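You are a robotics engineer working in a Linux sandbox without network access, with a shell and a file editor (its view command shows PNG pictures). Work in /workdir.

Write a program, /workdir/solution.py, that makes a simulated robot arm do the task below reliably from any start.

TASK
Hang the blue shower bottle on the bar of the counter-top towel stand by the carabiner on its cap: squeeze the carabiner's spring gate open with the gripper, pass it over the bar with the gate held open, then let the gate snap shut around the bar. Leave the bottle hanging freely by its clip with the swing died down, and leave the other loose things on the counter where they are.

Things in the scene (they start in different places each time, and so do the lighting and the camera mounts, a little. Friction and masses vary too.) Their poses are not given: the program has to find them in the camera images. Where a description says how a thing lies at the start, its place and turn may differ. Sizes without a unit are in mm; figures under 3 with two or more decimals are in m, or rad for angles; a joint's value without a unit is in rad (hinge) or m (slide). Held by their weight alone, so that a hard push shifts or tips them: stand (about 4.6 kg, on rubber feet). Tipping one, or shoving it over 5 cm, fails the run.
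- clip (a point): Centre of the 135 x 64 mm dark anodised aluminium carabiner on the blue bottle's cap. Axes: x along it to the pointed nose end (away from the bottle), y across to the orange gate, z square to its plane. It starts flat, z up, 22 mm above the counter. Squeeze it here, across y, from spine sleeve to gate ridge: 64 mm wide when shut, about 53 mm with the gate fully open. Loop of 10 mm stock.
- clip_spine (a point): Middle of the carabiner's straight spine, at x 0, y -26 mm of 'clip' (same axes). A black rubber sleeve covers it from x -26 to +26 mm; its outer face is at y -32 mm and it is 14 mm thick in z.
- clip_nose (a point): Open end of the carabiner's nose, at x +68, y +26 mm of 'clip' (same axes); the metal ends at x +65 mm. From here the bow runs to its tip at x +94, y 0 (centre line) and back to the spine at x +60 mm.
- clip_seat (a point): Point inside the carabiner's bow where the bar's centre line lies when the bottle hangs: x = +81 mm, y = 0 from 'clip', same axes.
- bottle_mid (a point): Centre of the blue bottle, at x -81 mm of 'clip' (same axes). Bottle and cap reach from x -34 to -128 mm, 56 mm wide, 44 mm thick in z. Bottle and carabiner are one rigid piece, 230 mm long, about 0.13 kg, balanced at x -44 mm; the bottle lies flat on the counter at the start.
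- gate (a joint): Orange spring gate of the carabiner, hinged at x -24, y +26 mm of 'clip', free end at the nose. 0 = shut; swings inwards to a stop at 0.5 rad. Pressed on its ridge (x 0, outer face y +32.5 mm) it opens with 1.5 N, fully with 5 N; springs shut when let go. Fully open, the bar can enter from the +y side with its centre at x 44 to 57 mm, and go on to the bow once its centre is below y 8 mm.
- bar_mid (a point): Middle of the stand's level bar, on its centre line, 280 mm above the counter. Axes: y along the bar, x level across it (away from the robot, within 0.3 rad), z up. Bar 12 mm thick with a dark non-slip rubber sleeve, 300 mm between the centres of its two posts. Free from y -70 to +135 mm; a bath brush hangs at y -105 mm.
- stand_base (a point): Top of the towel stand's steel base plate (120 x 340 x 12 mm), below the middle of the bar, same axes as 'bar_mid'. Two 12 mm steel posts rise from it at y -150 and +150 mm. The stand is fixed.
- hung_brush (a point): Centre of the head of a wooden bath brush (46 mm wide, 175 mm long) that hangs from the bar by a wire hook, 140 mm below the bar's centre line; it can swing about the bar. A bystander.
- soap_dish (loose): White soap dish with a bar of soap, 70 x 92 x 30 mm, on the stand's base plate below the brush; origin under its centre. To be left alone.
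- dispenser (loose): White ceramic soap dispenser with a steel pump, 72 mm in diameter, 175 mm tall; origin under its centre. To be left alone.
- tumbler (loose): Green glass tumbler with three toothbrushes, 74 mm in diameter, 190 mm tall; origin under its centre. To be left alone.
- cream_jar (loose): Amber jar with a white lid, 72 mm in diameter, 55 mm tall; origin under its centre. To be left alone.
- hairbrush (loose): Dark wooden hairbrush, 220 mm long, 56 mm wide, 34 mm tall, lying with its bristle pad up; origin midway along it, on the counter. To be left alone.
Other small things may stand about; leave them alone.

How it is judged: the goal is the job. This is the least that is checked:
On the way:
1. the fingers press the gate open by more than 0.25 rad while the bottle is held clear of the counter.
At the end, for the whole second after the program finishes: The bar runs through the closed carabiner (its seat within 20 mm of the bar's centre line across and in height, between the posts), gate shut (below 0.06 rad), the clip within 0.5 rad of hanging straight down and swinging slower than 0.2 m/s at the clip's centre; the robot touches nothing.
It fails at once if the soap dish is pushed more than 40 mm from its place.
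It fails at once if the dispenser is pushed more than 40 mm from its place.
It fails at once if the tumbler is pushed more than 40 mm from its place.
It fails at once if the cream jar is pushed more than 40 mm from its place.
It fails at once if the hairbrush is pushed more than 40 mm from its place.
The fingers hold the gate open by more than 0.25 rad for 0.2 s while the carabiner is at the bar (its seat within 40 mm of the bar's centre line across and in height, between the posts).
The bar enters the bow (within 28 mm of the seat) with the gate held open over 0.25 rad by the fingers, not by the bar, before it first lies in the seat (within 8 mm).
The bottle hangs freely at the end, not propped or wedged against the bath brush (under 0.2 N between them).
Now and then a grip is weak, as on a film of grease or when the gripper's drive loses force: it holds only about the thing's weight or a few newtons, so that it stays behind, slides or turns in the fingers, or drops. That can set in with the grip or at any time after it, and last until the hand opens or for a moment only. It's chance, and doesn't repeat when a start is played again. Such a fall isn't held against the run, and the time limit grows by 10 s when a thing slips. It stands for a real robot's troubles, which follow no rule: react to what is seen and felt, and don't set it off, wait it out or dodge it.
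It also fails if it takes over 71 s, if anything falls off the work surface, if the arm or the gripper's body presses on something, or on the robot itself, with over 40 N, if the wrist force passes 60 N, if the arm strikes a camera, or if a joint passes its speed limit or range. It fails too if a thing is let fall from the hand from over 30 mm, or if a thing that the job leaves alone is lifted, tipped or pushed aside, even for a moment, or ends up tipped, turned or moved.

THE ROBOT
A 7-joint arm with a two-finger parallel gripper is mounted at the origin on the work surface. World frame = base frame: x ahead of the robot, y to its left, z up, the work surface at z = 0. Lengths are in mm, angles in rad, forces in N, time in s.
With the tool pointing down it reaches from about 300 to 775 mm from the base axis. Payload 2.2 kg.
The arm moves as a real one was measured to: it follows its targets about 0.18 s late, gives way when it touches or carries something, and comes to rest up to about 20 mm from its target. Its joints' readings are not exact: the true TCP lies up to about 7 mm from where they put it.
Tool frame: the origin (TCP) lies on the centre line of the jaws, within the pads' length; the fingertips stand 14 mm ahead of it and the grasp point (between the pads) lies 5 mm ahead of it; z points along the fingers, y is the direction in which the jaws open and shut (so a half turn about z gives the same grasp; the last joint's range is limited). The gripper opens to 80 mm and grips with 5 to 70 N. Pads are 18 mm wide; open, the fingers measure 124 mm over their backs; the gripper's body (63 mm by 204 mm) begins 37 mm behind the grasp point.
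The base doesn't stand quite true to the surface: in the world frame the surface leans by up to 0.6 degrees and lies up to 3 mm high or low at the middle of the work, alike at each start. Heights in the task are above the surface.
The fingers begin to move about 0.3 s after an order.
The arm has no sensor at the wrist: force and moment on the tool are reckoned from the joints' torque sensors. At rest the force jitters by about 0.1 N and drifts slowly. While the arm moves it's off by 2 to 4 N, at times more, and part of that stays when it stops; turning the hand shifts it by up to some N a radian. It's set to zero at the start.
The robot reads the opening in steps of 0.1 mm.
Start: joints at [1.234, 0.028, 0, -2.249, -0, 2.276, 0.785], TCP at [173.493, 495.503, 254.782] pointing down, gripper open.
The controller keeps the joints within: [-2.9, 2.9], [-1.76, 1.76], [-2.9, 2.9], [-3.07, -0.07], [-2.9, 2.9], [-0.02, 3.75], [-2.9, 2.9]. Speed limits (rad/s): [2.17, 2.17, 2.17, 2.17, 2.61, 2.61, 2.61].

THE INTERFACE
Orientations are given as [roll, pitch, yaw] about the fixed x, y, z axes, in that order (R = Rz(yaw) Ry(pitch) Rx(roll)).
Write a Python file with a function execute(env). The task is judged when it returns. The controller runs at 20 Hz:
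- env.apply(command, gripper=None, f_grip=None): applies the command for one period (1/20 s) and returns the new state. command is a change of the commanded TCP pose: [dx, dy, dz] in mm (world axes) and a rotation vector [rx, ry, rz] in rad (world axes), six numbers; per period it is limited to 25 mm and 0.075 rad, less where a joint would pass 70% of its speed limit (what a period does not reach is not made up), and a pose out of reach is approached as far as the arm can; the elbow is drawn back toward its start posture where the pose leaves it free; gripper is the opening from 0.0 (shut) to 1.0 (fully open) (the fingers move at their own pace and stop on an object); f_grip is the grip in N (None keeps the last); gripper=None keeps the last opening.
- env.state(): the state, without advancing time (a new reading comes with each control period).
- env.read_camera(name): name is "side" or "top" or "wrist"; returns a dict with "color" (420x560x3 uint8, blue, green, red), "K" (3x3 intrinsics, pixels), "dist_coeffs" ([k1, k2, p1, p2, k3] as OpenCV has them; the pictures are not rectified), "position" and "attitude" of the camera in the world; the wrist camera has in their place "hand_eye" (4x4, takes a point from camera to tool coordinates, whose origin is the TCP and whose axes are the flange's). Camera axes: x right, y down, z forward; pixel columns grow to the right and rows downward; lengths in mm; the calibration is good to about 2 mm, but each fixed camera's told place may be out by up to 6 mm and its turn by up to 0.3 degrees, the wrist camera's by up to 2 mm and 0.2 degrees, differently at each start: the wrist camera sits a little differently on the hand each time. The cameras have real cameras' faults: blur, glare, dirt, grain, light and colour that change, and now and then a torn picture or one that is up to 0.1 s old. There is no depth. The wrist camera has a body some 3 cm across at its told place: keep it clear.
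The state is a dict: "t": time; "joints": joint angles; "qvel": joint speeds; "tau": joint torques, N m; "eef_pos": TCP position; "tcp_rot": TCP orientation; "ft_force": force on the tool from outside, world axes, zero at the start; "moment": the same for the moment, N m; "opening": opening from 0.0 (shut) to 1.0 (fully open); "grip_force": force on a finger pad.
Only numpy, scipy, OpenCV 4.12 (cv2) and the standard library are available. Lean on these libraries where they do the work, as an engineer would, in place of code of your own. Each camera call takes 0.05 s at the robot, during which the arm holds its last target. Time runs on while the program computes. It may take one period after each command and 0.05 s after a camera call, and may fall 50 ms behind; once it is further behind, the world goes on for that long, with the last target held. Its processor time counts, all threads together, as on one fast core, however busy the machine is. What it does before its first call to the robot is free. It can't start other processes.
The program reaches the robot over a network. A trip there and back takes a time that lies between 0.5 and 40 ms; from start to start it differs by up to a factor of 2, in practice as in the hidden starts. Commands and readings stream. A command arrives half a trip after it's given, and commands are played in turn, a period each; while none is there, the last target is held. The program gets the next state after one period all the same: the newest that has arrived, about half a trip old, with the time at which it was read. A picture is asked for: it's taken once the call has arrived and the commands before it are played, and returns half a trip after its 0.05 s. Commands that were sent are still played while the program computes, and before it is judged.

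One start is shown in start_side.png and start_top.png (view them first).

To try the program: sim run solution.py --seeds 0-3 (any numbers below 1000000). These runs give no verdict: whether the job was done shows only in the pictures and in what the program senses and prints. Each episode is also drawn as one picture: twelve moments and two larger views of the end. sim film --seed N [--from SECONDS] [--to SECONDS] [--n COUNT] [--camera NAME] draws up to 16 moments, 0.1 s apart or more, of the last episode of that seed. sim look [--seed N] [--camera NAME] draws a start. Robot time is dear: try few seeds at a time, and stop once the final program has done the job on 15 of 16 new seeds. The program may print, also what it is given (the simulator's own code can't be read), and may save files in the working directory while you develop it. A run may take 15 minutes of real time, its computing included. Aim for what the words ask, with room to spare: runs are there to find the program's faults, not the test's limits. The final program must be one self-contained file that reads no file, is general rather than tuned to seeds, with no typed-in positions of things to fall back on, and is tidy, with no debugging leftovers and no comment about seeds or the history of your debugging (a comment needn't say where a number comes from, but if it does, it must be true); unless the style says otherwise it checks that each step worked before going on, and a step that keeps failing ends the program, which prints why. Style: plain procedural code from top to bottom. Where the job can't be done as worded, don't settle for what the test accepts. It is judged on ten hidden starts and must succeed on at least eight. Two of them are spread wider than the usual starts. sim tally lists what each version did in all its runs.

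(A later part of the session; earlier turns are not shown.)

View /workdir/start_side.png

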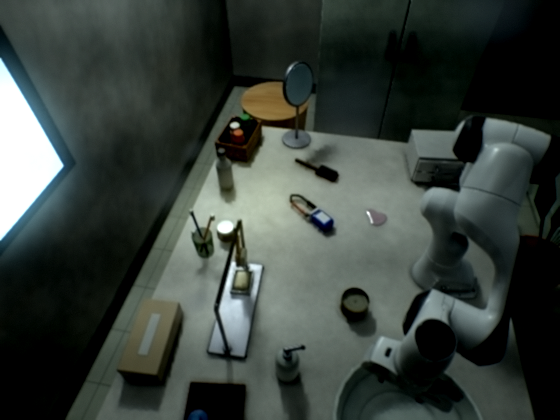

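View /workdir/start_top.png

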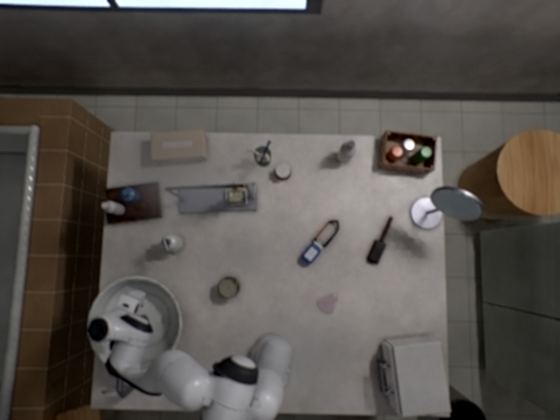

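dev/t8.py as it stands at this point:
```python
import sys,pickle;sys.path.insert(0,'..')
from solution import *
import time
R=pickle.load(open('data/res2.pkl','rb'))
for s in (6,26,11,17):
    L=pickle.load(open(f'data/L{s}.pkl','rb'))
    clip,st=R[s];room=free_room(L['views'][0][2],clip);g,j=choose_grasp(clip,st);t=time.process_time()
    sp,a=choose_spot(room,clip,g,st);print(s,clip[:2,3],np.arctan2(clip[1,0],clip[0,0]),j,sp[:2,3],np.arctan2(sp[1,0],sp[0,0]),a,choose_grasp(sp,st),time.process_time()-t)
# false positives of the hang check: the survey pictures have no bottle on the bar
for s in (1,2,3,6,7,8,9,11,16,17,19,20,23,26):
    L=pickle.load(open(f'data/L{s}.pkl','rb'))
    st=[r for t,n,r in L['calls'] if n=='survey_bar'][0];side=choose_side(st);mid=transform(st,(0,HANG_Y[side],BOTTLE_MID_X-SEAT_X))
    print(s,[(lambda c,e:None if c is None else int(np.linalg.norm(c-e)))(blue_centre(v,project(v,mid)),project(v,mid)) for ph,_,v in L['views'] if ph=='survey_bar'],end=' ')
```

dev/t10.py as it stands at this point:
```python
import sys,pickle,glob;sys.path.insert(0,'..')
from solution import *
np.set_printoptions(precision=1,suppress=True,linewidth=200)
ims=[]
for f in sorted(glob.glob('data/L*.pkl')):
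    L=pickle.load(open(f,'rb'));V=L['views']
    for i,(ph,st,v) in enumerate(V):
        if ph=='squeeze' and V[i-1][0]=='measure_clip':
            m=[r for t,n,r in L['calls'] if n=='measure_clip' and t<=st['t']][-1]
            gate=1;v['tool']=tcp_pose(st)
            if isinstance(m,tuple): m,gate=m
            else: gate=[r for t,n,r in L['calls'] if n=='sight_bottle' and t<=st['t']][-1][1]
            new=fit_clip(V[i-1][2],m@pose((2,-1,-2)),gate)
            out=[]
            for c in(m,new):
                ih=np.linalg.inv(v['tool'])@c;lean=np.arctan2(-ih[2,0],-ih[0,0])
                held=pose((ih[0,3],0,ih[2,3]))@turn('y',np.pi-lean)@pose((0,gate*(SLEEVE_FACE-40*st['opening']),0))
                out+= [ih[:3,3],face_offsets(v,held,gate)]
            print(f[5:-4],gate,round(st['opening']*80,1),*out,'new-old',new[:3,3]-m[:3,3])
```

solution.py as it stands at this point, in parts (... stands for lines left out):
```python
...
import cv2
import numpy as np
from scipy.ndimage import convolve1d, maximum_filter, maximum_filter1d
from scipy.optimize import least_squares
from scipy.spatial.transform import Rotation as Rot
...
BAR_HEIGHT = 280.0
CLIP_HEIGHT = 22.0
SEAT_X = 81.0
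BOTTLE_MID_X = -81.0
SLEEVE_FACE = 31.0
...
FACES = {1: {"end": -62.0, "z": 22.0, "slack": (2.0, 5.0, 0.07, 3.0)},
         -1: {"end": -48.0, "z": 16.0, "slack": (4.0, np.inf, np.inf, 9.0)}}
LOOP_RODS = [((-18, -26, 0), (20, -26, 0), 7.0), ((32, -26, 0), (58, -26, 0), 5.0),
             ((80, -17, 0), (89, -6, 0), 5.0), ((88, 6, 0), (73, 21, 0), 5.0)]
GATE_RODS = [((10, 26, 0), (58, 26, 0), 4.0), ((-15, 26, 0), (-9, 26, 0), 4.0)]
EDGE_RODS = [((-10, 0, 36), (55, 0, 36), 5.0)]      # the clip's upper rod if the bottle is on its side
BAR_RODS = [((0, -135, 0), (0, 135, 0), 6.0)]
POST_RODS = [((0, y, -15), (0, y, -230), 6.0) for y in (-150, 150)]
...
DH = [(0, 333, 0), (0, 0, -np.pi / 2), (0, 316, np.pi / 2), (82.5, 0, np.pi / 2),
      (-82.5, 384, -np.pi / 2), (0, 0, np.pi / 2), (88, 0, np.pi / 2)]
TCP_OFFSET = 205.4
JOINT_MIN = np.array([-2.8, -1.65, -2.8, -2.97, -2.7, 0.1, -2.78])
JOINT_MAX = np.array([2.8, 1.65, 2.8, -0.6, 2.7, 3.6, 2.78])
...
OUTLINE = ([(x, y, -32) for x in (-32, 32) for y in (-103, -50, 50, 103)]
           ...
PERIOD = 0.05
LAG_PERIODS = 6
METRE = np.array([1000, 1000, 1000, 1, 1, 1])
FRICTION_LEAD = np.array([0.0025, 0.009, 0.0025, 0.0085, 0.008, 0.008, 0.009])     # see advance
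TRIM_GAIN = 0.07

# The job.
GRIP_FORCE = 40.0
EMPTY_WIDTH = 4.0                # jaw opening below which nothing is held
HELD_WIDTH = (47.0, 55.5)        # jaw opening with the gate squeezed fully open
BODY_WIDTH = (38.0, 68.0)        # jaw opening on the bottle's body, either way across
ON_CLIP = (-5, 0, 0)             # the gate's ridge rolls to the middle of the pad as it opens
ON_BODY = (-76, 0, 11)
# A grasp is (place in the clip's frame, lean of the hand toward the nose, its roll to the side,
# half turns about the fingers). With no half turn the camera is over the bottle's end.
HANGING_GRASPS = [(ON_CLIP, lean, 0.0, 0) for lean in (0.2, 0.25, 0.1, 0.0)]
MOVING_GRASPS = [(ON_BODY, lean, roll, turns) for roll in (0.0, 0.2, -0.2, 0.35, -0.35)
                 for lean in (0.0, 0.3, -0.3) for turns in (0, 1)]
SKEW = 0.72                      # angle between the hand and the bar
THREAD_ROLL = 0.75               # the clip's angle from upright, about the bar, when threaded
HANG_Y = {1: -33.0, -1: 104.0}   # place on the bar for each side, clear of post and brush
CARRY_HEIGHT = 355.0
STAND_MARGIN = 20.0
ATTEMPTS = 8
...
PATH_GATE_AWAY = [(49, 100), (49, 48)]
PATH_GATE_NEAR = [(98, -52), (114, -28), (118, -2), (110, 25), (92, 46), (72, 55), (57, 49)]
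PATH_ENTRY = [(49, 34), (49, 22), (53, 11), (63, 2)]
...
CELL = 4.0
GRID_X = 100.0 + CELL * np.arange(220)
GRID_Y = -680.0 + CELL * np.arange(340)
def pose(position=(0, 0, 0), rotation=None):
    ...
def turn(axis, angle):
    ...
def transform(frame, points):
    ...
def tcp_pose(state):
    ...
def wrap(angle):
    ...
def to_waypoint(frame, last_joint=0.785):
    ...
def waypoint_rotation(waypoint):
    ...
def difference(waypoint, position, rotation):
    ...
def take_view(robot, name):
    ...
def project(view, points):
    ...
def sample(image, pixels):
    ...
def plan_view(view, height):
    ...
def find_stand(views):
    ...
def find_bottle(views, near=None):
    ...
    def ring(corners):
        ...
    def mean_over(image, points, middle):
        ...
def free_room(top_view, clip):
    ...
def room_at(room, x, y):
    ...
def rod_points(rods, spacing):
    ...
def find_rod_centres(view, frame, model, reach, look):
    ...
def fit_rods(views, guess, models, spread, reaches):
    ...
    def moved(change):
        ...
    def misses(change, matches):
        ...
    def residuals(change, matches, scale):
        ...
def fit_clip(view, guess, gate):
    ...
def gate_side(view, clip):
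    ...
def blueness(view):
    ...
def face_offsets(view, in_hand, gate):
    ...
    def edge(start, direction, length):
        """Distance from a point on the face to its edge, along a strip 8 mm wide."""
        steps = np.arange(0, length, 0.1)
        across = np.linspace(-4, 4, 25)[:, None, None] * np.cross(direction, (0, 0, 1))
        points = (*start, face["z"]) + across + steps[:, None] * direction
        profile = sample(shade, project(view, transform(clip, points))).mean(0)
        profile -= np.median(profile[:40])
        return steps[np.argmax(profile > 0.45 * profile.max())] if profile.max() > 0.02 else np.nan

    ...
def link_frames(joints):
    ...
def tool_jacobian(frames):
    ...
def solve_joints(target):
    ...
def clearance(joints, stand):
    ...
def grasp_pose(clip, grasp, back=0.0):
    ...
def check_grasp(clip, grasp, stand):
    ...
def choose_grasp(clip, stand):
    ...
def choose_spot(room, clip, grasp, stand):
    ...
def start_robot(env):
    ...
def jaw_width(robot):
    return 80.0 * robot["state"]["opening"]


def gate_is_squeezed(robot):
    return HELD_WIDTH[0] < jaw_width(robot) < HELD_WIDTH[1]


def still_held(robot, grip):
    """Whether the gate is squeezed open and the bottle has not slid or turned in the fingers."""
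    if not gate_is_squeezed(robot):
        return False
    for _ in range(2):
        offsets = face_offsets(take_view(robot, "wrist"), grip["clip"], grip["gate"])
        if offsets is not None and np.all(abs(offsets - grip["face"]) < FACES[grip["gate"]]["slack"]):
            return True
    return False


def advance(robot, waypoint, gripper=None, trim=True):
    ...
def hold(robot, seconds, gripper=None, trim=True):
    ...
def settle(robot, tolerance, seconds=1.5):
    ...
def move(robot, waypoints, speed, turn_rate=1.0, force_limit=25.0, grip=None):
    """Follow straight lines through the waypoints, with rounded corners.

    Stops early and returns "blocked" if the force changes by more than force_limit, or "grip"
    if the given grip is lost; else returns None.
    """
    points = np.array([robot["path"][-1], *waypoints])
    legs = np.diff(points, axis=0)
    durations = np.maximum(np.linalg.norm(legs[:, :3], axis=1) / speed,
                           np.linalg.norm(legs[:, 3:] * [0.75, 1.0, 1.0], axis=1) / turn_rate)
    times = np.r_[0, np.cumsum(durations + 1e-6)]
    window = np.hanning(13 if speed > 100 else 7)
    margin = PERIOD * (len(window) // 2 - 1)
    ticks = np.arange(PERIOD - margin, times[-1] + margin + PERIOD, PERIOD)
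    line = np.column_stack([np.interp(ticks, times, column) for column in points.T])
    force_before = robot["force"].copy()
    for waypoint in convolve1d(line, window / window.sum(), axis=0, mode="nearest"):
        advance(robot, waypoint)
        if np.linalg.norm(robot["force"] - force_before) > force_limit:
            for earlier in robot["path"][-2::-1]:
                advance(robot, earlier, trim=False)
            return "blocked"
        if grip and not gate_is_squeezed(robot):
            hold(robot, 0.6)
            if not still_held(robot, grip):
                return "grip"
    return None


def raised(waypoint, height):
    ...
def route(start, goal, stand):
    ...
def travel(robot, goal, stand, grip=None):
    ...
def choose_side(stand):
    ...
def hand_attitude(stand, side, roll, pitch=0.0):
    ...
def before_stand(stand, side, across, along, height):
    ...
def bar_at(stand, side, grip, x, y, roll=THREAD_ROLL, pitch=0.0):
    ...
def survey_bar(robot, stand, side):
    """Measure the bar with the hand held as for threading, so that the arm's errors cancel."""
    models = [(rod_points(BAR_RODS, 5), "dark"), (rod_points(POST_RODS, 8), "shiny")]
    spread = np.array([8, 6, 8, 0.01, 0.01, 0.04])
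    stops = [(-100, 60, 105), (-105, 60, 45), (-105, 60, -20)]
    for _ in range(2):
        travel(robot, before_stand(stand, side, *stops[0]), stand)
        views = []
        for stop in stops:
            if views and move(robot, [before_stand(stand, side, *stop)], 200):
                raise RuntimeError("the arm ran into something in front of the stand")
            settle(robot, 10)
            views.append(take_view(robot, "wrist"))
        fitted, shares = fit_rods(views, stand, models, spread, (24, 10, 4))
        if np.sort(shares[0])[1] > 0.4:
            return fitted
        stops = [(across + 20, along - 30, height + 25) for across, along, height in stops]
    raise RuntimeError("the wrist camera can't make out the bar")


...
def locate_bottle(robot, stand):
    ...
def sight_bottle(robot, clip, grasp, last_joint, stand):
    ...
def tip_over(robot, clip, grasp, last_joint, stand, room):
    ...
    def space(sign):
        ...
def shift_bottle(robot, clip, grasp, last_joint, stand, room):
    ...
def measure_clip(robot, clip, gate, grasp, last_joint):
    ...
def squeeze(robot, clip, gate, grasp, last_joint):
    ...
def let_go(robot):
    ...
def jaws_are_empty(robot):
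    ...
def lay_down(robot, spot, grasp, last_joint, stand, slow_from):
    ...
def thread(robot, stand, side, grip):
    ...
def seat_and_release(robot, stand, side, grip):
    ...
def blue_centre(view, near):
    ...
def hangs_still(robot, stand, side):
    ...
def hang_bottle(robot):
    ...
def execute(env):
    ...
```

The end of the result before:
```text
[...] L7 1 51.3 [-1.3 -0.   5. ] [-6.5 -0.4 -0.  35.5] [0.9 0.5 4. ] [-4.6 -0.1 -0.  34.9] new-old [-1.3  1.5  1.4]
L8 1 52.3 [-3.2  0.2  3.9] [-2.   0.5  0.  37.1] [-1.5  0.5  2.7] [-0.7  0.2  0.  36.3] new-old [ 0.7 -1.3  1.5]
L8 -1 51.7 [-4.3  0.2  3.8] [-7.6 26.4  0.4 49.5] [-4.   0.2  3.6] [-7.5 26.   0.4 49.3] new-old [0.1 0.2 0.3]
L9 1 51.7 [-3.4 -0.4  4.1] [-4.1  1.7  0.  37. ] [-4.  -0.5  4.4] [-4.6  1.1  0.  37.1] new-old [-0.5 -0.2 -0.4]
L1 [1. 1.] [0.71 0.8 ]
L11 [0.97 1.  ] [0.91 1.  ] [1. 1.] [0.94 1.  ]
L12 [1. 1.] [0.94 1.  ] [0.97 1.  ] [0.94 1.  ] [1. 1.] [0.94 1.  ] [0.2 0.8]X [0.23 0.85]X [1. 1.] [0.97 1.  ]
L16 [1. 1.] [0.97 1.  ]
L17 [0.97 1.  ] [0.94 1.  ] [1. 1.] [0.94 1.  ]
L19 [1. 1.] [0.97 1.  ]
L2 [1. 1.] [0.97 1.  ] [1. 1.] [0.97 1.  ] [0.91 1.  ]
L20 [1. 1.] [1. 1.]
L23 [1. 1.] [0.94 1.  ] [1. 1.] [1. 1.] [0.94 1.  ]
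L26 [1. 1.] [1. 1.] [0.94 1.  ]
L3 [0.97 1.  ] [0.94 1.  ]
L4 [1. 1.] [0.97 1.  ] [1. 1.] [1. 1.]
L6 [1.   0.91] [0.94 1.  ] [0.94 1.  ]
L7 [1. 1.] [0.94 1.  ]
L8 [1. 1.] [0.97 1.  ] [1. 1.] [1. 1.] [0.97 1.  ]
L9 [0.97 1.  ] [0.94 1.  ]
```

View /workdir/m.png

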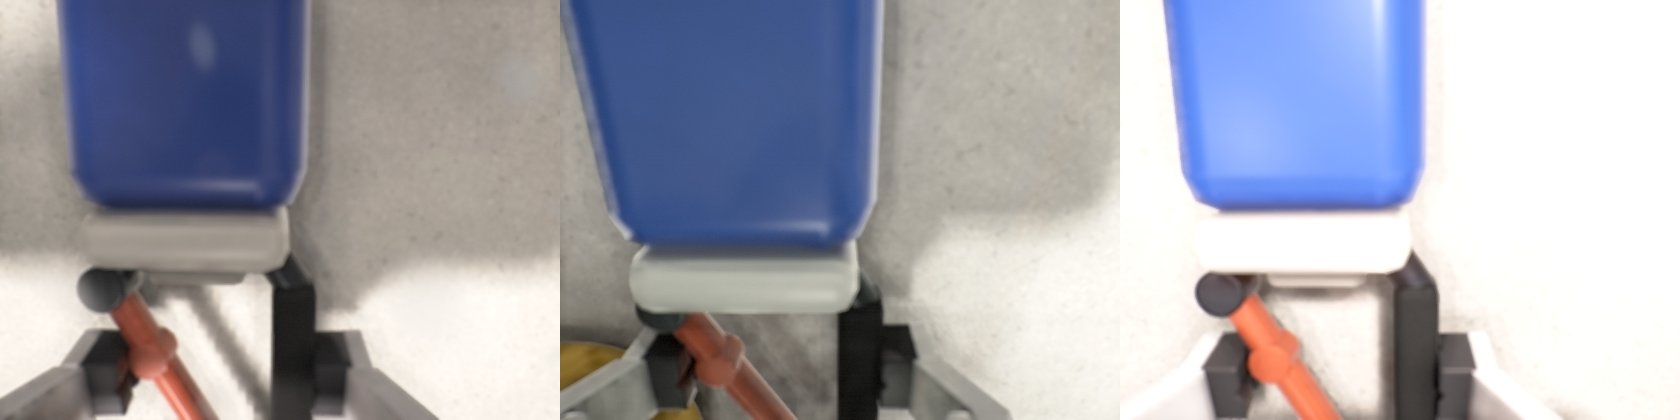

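```bash
cd /workdir && python3 - <<'E'
s=open('solution.py').read()
def rep(a,b,n=1):
    global s
    assert s.count(a)==n,(a,s.count(a))
    s=s.replace(a,b)
rep("ON_CLIP = (-5, 0, 0) ","ON_CLIP = (-4, 0, 0) ")
rep('''        return steps[np.argmax(profile > 0.45 * profile.max())] if profile.max() > 0.02 else np.nan
''','''        on_face = np.flatnonzero(profile[:profile.argmax()] < 0.45 * profile.max())
        return steps[on_face[-1]] if len(on_face) and profile.max() > 0.02 else np.nan
''')
open('solution.py','w').write(s)
E
cd dev; python3 t10.py | cut -d'[' -f1,4,5; cat t3.py; python3 - <<'E'
import sys,pickle,glob;sys.path.insert(0,'..')
from solution import *
np.set_printoptions(precision=2,suppress=True,linewidth=200)
for f in sorted(glob.glob('data/L*.pkl')):
    L=pickle.load(open(f,'rb'));o=[];ref=None
    for ph,st,v in L['views']:
        if ph in('squeeze','still_held'):
            G=[r for t,n,r in L['calls'] if n=='squeeze' and t<=st['t']+.12]
            if not G or G[-1] is None:continue
            g=G[-1];v['tool']=tcp_pose(st);r=face_offsets(v,g['clip'],g['gate'])
            if ph=='squeeze':ref=r;o.append('|%d'%g['gate'])
            elif ref is not None:o.append(str(None if r is None else r-ref))
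    print(f[5:-4],*o)
E
```

```text
L1 1 52.2 [-2.6  1.   5.2] [-2.6 -0.5 -0.  35.8] new-old 
L11 1 54.0 [ 1.4  1.1 -0.3]
L11 1 52.0 [-1.5 -0.5  5. ] [ 0.1  1.5  0.  35.7] new-old 
L12 1 51.4 [3.5 2.8 0.8] [-6.   0.5 -0.1 35.8] new-old 
L12 1 50.7 [3.4 1.  1.1] [-5.9  0.1 -0.  35.9] new-old 
L12 1 51.6 [0.1 1.4 3.3] [-6.1 -0.1 -0.  35.9] new-old 
L12 1 51.9 [-1.4  1.   2.4] [-3.1  0.7  0.  35.5] new-old 
L16 1 52.0 [-1.6  1.5  3.3] [-1.1  1.3  0.  36.7] new-old 
L17 1 53.7 [-2.8  0.7  4.7] [-1.   0.2  0.  36. ] new-old 
L19 1 52.3 [-1.2  0.5  4.8] [-1.5 -0.2 -0.  35.5] new-old 
L2 1 51.3 [0.2 0.8 3.4] [-3.8  0.8 -0.  34.9] new-old 
L2 1 51.3 [-3.5 -2.   4.8] [-5.   0.4 -0.  36.3] new-old 
L20 1 52.6 [-0.8 -0.2  4.2] [-0.9  1.2  0.  35.5] new-old 
L23 1 52.3 [-2.4  1.3  4.4] [-3.9  0.6 -0.  36.5] new-old 
L23 -1 51.9 [-3.1 -1.2  3.3] [-3.8 -0.6  0.  51.9] new-old 
L26 1 51.6 [-0.7  0.8  4.1] [-1.   0.4 -0.  35.7] new-old 
L3 1 51.3 [-0.4 -0.5  3.6] [-3.5  0.9 -0.  35.6] new-old 
L4 1 52.9 [-1.8  0.6  2.3] [-1.8  1.   0.  35.2] new-old 
L4 -1 53.7 [-5.6  0.3  5.4] [-3.6 -0.2  0.  49.3] new-old 
L6 1 51.1 [-2.9 -0.4  6.3] [-6.6 -0.3 -0.  37. ] new-old 
L7 1 51.3 [0.9 0.5 4. ] [-4.7 -0.1 -0.  34.7] new-old 
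L8 1 52.3 [-1.5  0.5  2.7] [-0.8  0.2  0.  36.1] new-old 
L8 -1 51.7 [-4.   0.2  3.6] [-4.5  0.2  0.  49. ] new-old 
L9 1 51.7 [-4.  -0.5  4.4] [-4.7  1.1  0.  36.9] new-old 
import sys,pickle,glob;sys.path.insert(0,'/workdir')
from solution import *
for mode in(1,-1):
  for s in sys.argv[1:]:
    L=pickle.load(open(f'data/L{s}.pkl','rb'))
    G=[(t,r) for t,n,r in L['calls'] if n=='squeeze' and r];o=[]
    for ph,x,v in L['views']:
        if ph in('squeeze','still_held'):
            g=[r for t,r in G if t<x['t']+.3];v.setdefault('tool',tcp_pose(x))
            if not g or g[-1]['clip'][0,0]>0:continue
            if mode<0:
                m=np.zeros((420,560),np.uint8);cv2.fillConvexPoly(m,np.int32(project(v,transform(v['tool']@g[-1]['clip'],[(-99,-22,22),(-99,22,22),(-59,22,22),(-59,-22,22)]))),1)
                v['image']=cv2.inpaint(v['image'],m,3,cv2.INPAINT_NS)
            r=face_offsets(v,g[-1]['clip'],mode)
            o.append(ph[:2]+('None' if r is None else '[%.1f %.1f %.3f %.1f]'%tuple(r)))
    print(s,*o)
L1 |1 [-0.2  -0.88 -0.01 -0.3 ] [-0.05 -0.46 -0.01 -0.4 ] [-0.1  -0.93 -0.01 -0.4 ]
L11 |1 |1 [-0.2   0.05  0.   -0.3 ] [-0.1  -0.15  0.   -0.5 ] [-0.1  -0.05  0.   -0.5 ]
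L12 |1 [-0.1  -0.05  0.   -0.3 ] [ 0.   -0.05  0.    0.1 ] |1 [-0.25  0.46  0.01 -0.2 ] [-0.2 -0.2  0.  -0.4]
L16 |1 [-0.2  0.   0.  -0.4] [-0.2  -0.85  0.   -1.9 ] [-0.25 -1.32 -0.01 -2.1 ]
L17 |1 [-0.15 -0.41 -0.01 -0.3 ] [ 0.1  -2.   -0.02 -0.1 ] [ 0.05 -1.54 -0.02 -0.1 ]
L19 |1 [-0.15 -0.37 -0.01 -0.2 ] [-0.05 -0.56 -0.01 -0.2 ] [-0.05 -0.56 -0.01 -0.2 ]
L2 |1 [-0.1   0.05  0.   -0.1 ] |1 [-0.15  0.56  0.01 -0.2 ] [-0.2  0.   0.  -0.2] [-0.2  -0.05  0.   -0.5 ]
L20 |1 [-0.25  0.46  0.01 -0.2 ] [ 0.25 -0.51 -0.01  0.1 ] [ 0.25 -0.51 -0.01  0.1 ]
L23 |1 [-0.3   0.05  0.   -0.5 ] [ 0.    0.05  0.   -0.5 ] |-1 [-0.3  0.2  0.  -0.2] [ 0.15  2.48  0.04 -2.5 ] [ 0.35  1.02  0.04 -4.8 ]
L26 |1 [-0.1 -0.   0.  -0.2] [-0.15  0.21  0.01 -0.1 ] [-0.15  0.21  0.01 -0.1 ]
L3 |1 [-0.1  0.1  0.  -0.2]
L4 |1 [-0.15  0.51  0.01 -0.3 ] [-0.2   0.05  0.   -0.1 ] |-1 [-0.15  0.22  0.01  0.1 ] [-1.4  -2.49 -0.05 -1.  ] [-0.8  -0.38 -0.03 -3.7 ]
L6 |1 [-0.1   0.05  0.   -0.3 ] [ 0.05 -0.21 -0.01 -0.5 ] [ 0.1   0.25  0.   -0.5 ]
L7 |1 [-0.1   0.05 -0.   -0.3 ] [ 0.1  0.1 -0.  -0.2] [ 0.1  0.1 -0.   0. ]
L8 |1 [-0.2   0.05  0.   -0.1 ] [-0.1  -0.55  0.   -1.5 ] |-1 [-0.05 -0.21 -0.01 -0.3 ] [-0.05 -1.64 -0.04 -3.3 ] [-0.05 -1.19 -0.04 -2.4 ]
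L9 |1 [-0.15 -0.41 -0.01 -0.1 ] [-0.4  -1.6  -0.02 -0.3 ] [-0.35 -1.28 -0.02 -0.6 ]
```

```bash
cd /workdir && awk 'length>100{print FILENAME": "FNR": "length": "$0}' solution.py; python3 -m pyflakes solution.py 2>&1 | head; python3 - <<'E'
import ast,re
s=open('solution.py').read();t=ast.parse(s)
names=[n.name for n in t.body if isinstance(n,ast.FunctionDef)]+[x.id for n in t.body if isinstance(n,ast.Assign) for x in n.targets]
print([n for n in names if len(re.findall(r'\b'+n+r'\b',s))<2], len(s.splitlines()))
E
sed -n 1,82p solution.py
```

```text
solution.py: 30: 103: EDGE_RODS = [((-10, 0, 36), (55, 0, 36), 5.0)]      # the clip's upper rod if the bottle is on its side
solution.py: 126: 101:     return np.r_[waypoint[:3] - position, (waypoint_rotation(waypoint) * rotation.inv()).as_rotvec()]
solution.py: 401: 103:     offsets = np.array([end - face["end"], (right - left) / 2 - skew * (end - 12), skew, left + right])
solution.py: 428: 102:     joints = np.array([bearing, 0.4, 0, -2.1, 0, 2.4, wrap(bearing + 0.785 - to_waypoint(target)[3])])
solution.py: 503: 102:     x, y, yaw = [a.ravel() for a in np.meshgrid(np.arange(360, 660, 20.0), np.arange(-360, 361, 20.0),
solution.py: 549: 102:         if offsets is not None and np.all(abs(offsets - grip["face"]) < FACES[grip["gate"]]["slack"]):
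solution.py: 638: 103:     inward = np.clip(radius - max(np.hypot(*stand[:2, 3]) - 130, 400), 0, radius * np.ptp(bearing) / 4)
solution.py: 672: 104:     return level @ turn("y", roll) @ turn("z", side * (SKEW - np.pi / 2)) @ turn("y", np.pi / 2 + pitch)
solution.py: 849: 103:     above, target = [to_waypoint(grasp_pose(spot, grasp, back), last_joint) for back in (slow_from, 1)]
solution.py: 888: 106:     path = [bar_at(stand, side, grip, 63 + 5 * s, 2 - s, THREAD_ROLL + s * (roll - THREAD_ROLL), s * lean)
solution.py: 975: 101:         held = not move(robot, [to_waypoint(grasp_pose(clip, grasp, 40), last_joint)], 80, grip=grip)
['execute'] 1000
"""Hang the shower bottle on the towel stand's bar by its carabiner.

The fixed cameras give rough poses; the wrist camera measures the bar and the clip. The clip is
squeezed from above, turned nose up, led round the bar with the hand at an angle to it (so that
the hand misses the post), rolled upright about the bar, seated and let go.

Lengths are in mm, angles in rad. Poses are 4x4 matrices. The clip's frame here always has z up
as the clip lay; 'gate' is +1 if the gate is then on its +y side and -1 if it lies upside down.
'side' is +1 if the hand works from the bar's +y end and -1 if from the other.
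"""
import cv2
import numpy as np
from scipy.ndimage import convolve1d, maximum_filter, maximum_filter1d
from scipy.optimize import least_squares
from scipy.spatial.transform import Rotation as Rot

# The things. A rod is (one end, other end, radius).
BAR_HEIGHT = 280.0
CLIP_HEIGHT = 22.0
SEAT_X = 81.0
BOTTLE_MID_X = -81.0
SLEEVE_FACE = 31.0
# The face that the wrist camera sees of a held bottle: the white label or, upside down, the blue
# body. 'slack' is how much each of its face_offsets may vary with the light alone.
FACES = {1: {"end": -62.0, "z": 22.0, "slack": (2.0, 5.0, 0.07, 3.0)},
         -1: {"end": -48.0, "z": 16.0, "slack": (4.0, np.inf, np.inf, 9.0)}}
LOOP_RODS = [((-18, -26, 0), (20, -26, 0), 7.0), ((32, -26, 0), (58, -26, 0), 5.0),
             ((80, -17, 0), (89, -6, 0), 5.0), ((88, 6, 0), (73, 21, 0), 5.0)]
GATE_RODS = [((10, 26, 0), (58, 26, 0), 4.0), ((-15, 26, 0), (-9, 26, 0), 4.0)]
EDGE_RODS = [((-10, 0, 36), (55, 0, 36), 5.0)]      # the clip's upper rod if the bottle is on its side
BAR_RODS = [((0, -135, 0), (0, 135, 0), 6.0)]
POST_RODS = [((0, y, -15), (0, y, -230), 6.0) for y in (-150, 150)]

# The arm: modified DH parameters (a, d, alpha) and the joint ranges that plans keep to.
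DH = [(0, 333, 0), (0, 0, -np.pi / 2), (0, 316, np.pi / 2), (82.5, 0, np.pi / 2),
      (-82.5, 384, -np.pi / 2), (0, 0, np.pi / 2), (88, 0, np.pi / 2)]
TCP_OFFSET = 205.4
JOINT_MIN = np.array([-2.8, -1.65, -2.8, -2.97, -2.7, 0.1, -2.78])
JOINT_MAX = np.array([2.8, 1.65, 2.8, -0.6, 2.7, 3.6, 2.78])
# Outer points of the gripper and of a held bottle, in the tool's frame.
OUTLINE = ([(x, y, -32) for x in (-32, 32) for y in (-103, -50, 50, 103)]
           + [(x, y, z) for x in (40, 85, 130) for y in (-35, 35) for z in (-20, 50)]
           + [(-100, 0, 10), (-50, 0, 10), (0, -60, 14), (0, 60, 14)])
PERIOD = 0.05
LAG_PERIODS = 6
METRE = np.array([1000, 1000, 1000, 1, 1, 1])
FRICTION_LEAD = np.array([0.0025, 0.009, 0.0025, 0.0085, 0.008, 0.008, 0.009])     # see advance
TRIM_GAIN = 0.07

# The job.
GRIP_FORCE = 40.0
EMPTY_WIDTH = 4.0                # jaw opening below which nothing is held
HELD_WIDTH = (47.0, 55.5)        # jaw opening with the gate squeezed fully open
BODY_WIDTH = (38.0, 68.0)        # jaw opening on the bottle's body, either way across
ON_CLIP = (-4, 0, 0)             # the gate's ridge rolls to the middle of the pad as it opens
ON_BODY = (-76, 0, 11)
# A grasp is (place in the clip's frame, lean of the hand toward the nose, its roll to the side,
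# half turns about the fingers). With no half turn the camera is over the bottle's end.
HANGING_GRASPS = [(ON_CLIP, lean, 0.0, 0) for lean in (0.2, 0.25, 0.1, 0.0)]
MOVING_GRASPS = [(ON_BODY, lean, roll, turns) for roll in (0.0, 0.2, -0.2, 0.35, -0.35)
                 for lean in (0.0, 0.3, -0.3) for turns in (0, 1)]
SKEW = 0.72                      # angle between the hand and the bar
THREAD_ROLL = 0.75               # the clip's angle from upright, about the bar, when threaded
HANG_Y = {1: -33.0, -1: 104.0}   # place on the bar for each side, clear of post and brush
CARRY_HEIGHT = 355.0
STAND_MARGIN = 20.0
ATTEMPTS = 8

# Paths of the bar's centre in the clip's plane (x, y toward the gate).
PATH_GATE_AWAY = [(49, 100), (49, 48)]
PATH_GATE_NEAR = [(98, -52), (114, -28), (118, -2), (110, 25), (92, 46), (72, 55), (57, 49)]
PATH_ENTRY = [(49, 34), (49, 22), (53, 11), (63, 2)]

# Grid of the plan views of the counter: rows along x, columns along y.
CELL = 4.0
GRID_X = 100.0 + CELL * np.arange(220)
GRID_Y = -680.0 + CELL * np.arange(340)


# ---------------------------------------------------------------- poses

def pose(position=(0, 0, 0), rotation=None):
```

```bash
cd /workdir && python3 - <<'E'
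s=open('solution.py').read()
def rep(a,b,n=1):
    global s
    assert s.count(a)==n,(a,s.count(a))
    s=s.replace(a,b)
rep('''the hand misses the post), rolled upright about the bar, seated and let go.
''','''the hand misses the post), rolled upright about the bar, seated and let go. A bottle that lies
where it can't be taken so is first laid elsewhere; one that slips is laid down or found again.
''')
rep('''EDGE_RODS = [((-10, 0, 36), (55, 0, 36), 5.0)]      # the clip's upper rod if the bottle is on its side''',
'''EDGE_RODS = [((-10, 0, 36), (55, 0, 36), 5.0)]      # top of the clip of a bottle on its side''')
rep('''PERIOD = 0.05
LAG_PERIODS = 6
METRE = np.array([1000, 1000, 1000, 1, 1, 1])
FRICTION_LEAD = np.array([0.0025, 0.009, 0.0025, 0.0085, 0.008, 0.008, 0.009])     # see advance
TRIM_GAIN = 0.07
''','''
# Following a path: how far each joint stops short, and the share of the error made up per period.
FRICTION_LEAD = np.array([0.0025, 0.009, 0.0025, 0.0085, 0.008, 0.008, 0.009])
TRIM_GAIN = 0.07
PERIOD = 0.05
LAG_PERIODS = 6
METRE = np.array([1000, 1000, 1000, 1, 1, 1])
''')
rep('''    return np.r_[waypoint[:3] - position, (waypoint_rotation(waypoint) * rotation.inv()).as_rotvec()]''',
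'''    turning = waypoint_rotation(waypoint) * rotation.inv()
    return np.r_[waypoint[:3] - position, turning.as_rotvec()]''')
rep('''    offsets = np.array([end - face["end"], (right - left) / 2 - skew * (end - 12), skew, left + right])''',
'''    middle = (right - left) / 2 - skew * (end - 12)
    offsets = np.array([end - face["end"], middle, skew, left + right])''')
rep('''    joints = np.array([bearing, 0.4, 0, -2.1, 0, 2.4, wrap(bearing + 0.785 - to_waypoint(target)[3])])''',
'''    spin = to_waypoint(target)[3]
    joints = np.array([bearing, 0.4, 0, -2.1, 0, 2.4, wrap(bearing + 0.785 - spin)])''')
rep('''    x, y, yaw = [a.ravel() for a in np.meshgrid(np.arange(360, 660, 20.0), np.arange(-360, 361, 20.0),
                                                np.arange(0, 2 * np.pi, np.pi / 8))]''',
'''    x, y, yaw = np.mgrid[360:660:20.0, -360:361:20.0, 0:2 * np.pi:np.pi / 8].reshape(3, -1)''')
rep('''    for _ in range(2):
        offsets = face_offsets(take_view(robot, "wrist"), grip["clip"], grip["gate"])
        if offsets is not None and np.all(abs(offsets - grip["face"]) < FACES[grip["gate"]]["slack"]):''',
'''    slack = FACES[grip["gate"]]["slack"]
    for _ in range(2):
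        offsets = face_offsets(take_view(robot, "wrist"), grip["clip"], grip["gate"])
        if offsets is not None and np.all(abs(offsets - grip["face"]) < slack):''')
rep('''    inward = np.clip(radius - max(np.hypot(*stand[:2, 3]) - 130, 400), 0, radius * np.ptp(bearing) / 4)
    radius -= inward * np.sin(np.pi * shares)''','''    lane = max(np.hypot(*stand[:2, 3]) - 130, 400)
    radius -= np.clip(radius - lane, 0, radius * np.ptp(bearing) / 4) * np.sin(np.pi * shares)''')
rep('''    return level @ turn("y", roll) @ turn("z", side * (SKEW - np.pi / 2)) @ turn("y", np.pi / 2 + pitch)''',
'''    skewed = level @ turn("y", roll) @ turn("z", side * (SKEW - np.pi / 2))
    return skewed @ turn("y", np.pi / 2 + pitch)''')
rep('''    above, target = [to_waypoint(grasp_pose(spot, grasp, back), last_joint) for back in (slow_from, 1)]''',
'''    above = to_waypoint(grasp_pose(spot, grasp, slow_from), last_joint)
    target = to_waypoint(grasp_pose(spot, grasp, 1), last_joint)''')
rep('''    path = [bar_at(stand, side, grip, 63 + 5 * s, 2 - s, THREAD_ROLL + s * (roll - THREAD_ROLL), s * lean)
            for s in np.linspace(0, 1, 9)]''','''    steps = np.linspace((*PATH_ENTRY[-1], THREAD_ROLL, 0), (68, 1, roll, lean), 9)
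    path = [bar_at(stand, side, grip, *step) for step in steps]''')
rep('''        held = not move(robot, [to_waypoint(grasp_pose(clip, grasp, 40), last_joint)], 80, grip=grip)''',
'''        lifted = to_waypoint(grasp_pose(clip, grasp, 40), last_joint)
        held = not move(robot, [lifted], 80, grip=grip)''')
open('solution.py','w').write(s)
E
awk 'length>100' solution.py; cd dev; python3 t8.py | head -4; OMP_NUM_THREADS=1 python3 mock.py 3 1 | cut -c1-150; cd ..; sim run solution.py --seeds 100-103
```

```text
6 [580.5        230.14805771] 1.0471975511965976 0.03232786834799084 [520. 260.] 0.0 1.3151508965986558 (((-4, 0, 0), 0.2, 0.0, 0), np.float64(-2.011387421355757)) 0.1574507930000002
26 [586.99735802 -77.16575787] 1.1780972450961724 2.4906298257638815 [ 560. -160.] 1.5707963267948963 1.9573539773787365 (((-4, 0, 0), 0.2, 0.0, 0), np.float64(2.505700094227926)) 0.1839667570000003
11 [ 486.14805771 -219.5       ] 0.5235987755982988 -0.28784423310091967 [ 480. -200.] 1.5707963267948963 -1.3072322507078056 (((-4, 0, 0), 0.2, 0.0, 0), np.float64(2.5385591469547037)) 0.12020087299999993
17 [ 518.23999193 -159.03565735] 0.26179938779914946 0.14159199377987441 [ 640. -280.] 1.5707963267948963 -1.29302720324351 (((-4, 0, 0), 0.2, 0.0, 0), np.float64(2.2177745039490713)) 0.2125191959999997
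21 27.6 lim 0 side 1 q4 -2.48 q5 1.21 q6 2.81 q7 0.97 bar:13,hand,thread post:17,hand,seat_and_ brush:25,fing,seat_and_ base:212,l5,thread clipbar:4.7
22 31.9 lim 0 side -1 q4 -2.64 q5 1.25 q6 3.0 q7 2.3 bar:13,l7,thread post:12,fing,thread brush:9,hand,seat_and_ base:182,l5,survey_ba clipbar:6.0,thr
23 27.2 lim 0 side 1 q4 -2.25 q5 1.27 q6 2.48 q7 2.43 bar:13,hand,thread post:17,hand,seat_and_ brush:25,fing,seat_and_ base:250,l5,survey_ba clipbar:
24 33.8 lim 3 side -1 q4 -2.64 q5 1.29 q6 3.04 q7 2.32 bar:13,hand,thread post:12,fing,thread brush:9,hand,seat_and_ base:183,l5,survey_ba clipbar:6.0
25 28.2 lim 0 side 1 q4 -2.75 q5 1.55 q6 2.61 q7 1.08 bar:13,hand,thread post:17,hand,seat_and_ brush:25,fing,seat_and_ base:150,l5,sight_bot clipbar:
26 44.5 lim 0 side 1 q4 -2.63 q5 1.71 q6 2.78 q7 2.49 bar:13,hand,thread post:17,hand,seat_and_ brush:25,fing,seat_and_ base:136,l5,thread clipbar:4.7
27 37.1 lim 0 side -1 q4 -2.46 q5 1.54 q6 2.5 q7 2.38 bar:13,l7,thread post:12,fing,thread brush:9,hand,seat_and_ base:216,l5,survey_ba clipbar:6.0,th
seed 100: ran (33.87 s, 0.59 s of it while the program computed)
  peaks (forces smoothed over 0.04 s; joint_speed as a share of its limit): {'wrist_N': 2.9, 'joint_speed': 0.49}
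  printed:
    the bottle hangs on the bar
seed 101: ran (43.42 s, 0.52 s of it while the program computed)
  peaks (forces smoothed over 0.04 s; joint_speed as a share of its limit): {'wrist_N': 3.53, 'joint_speed': 0.43}
  printed:
    the bottle hangs on the bar
seed 102: ran (33.36 s, 0.44 s of it while the program computed)
  peaks (forces smoothed over 0.04 s; joint_speed as a share of its limit): {'wrist_N': 3.23, 'joint_speed': 0.54}
  printed:
    the bottle hangs on the bar
seed 103: ran (39.31 s, 0.52 s of it while the program computed)
  peaks (forces smoothed over 0.04 s; joint_speed as a share of its limit): {'wrist_N': 2.91, 'joint_speed': 0.62}
  printed:
    the bottle hangs on the bar
seed 100 drawn, picture: /workdir/pics/film_72_100.png
seed 101 drawn, picture: /workdir/pics/film_72_101.png
seed 102 drawn, picture: /workdir/pics/film_72_102.png
seed 103 drawn, picture: /workdir/pics/film_72_103.png
4 run
```

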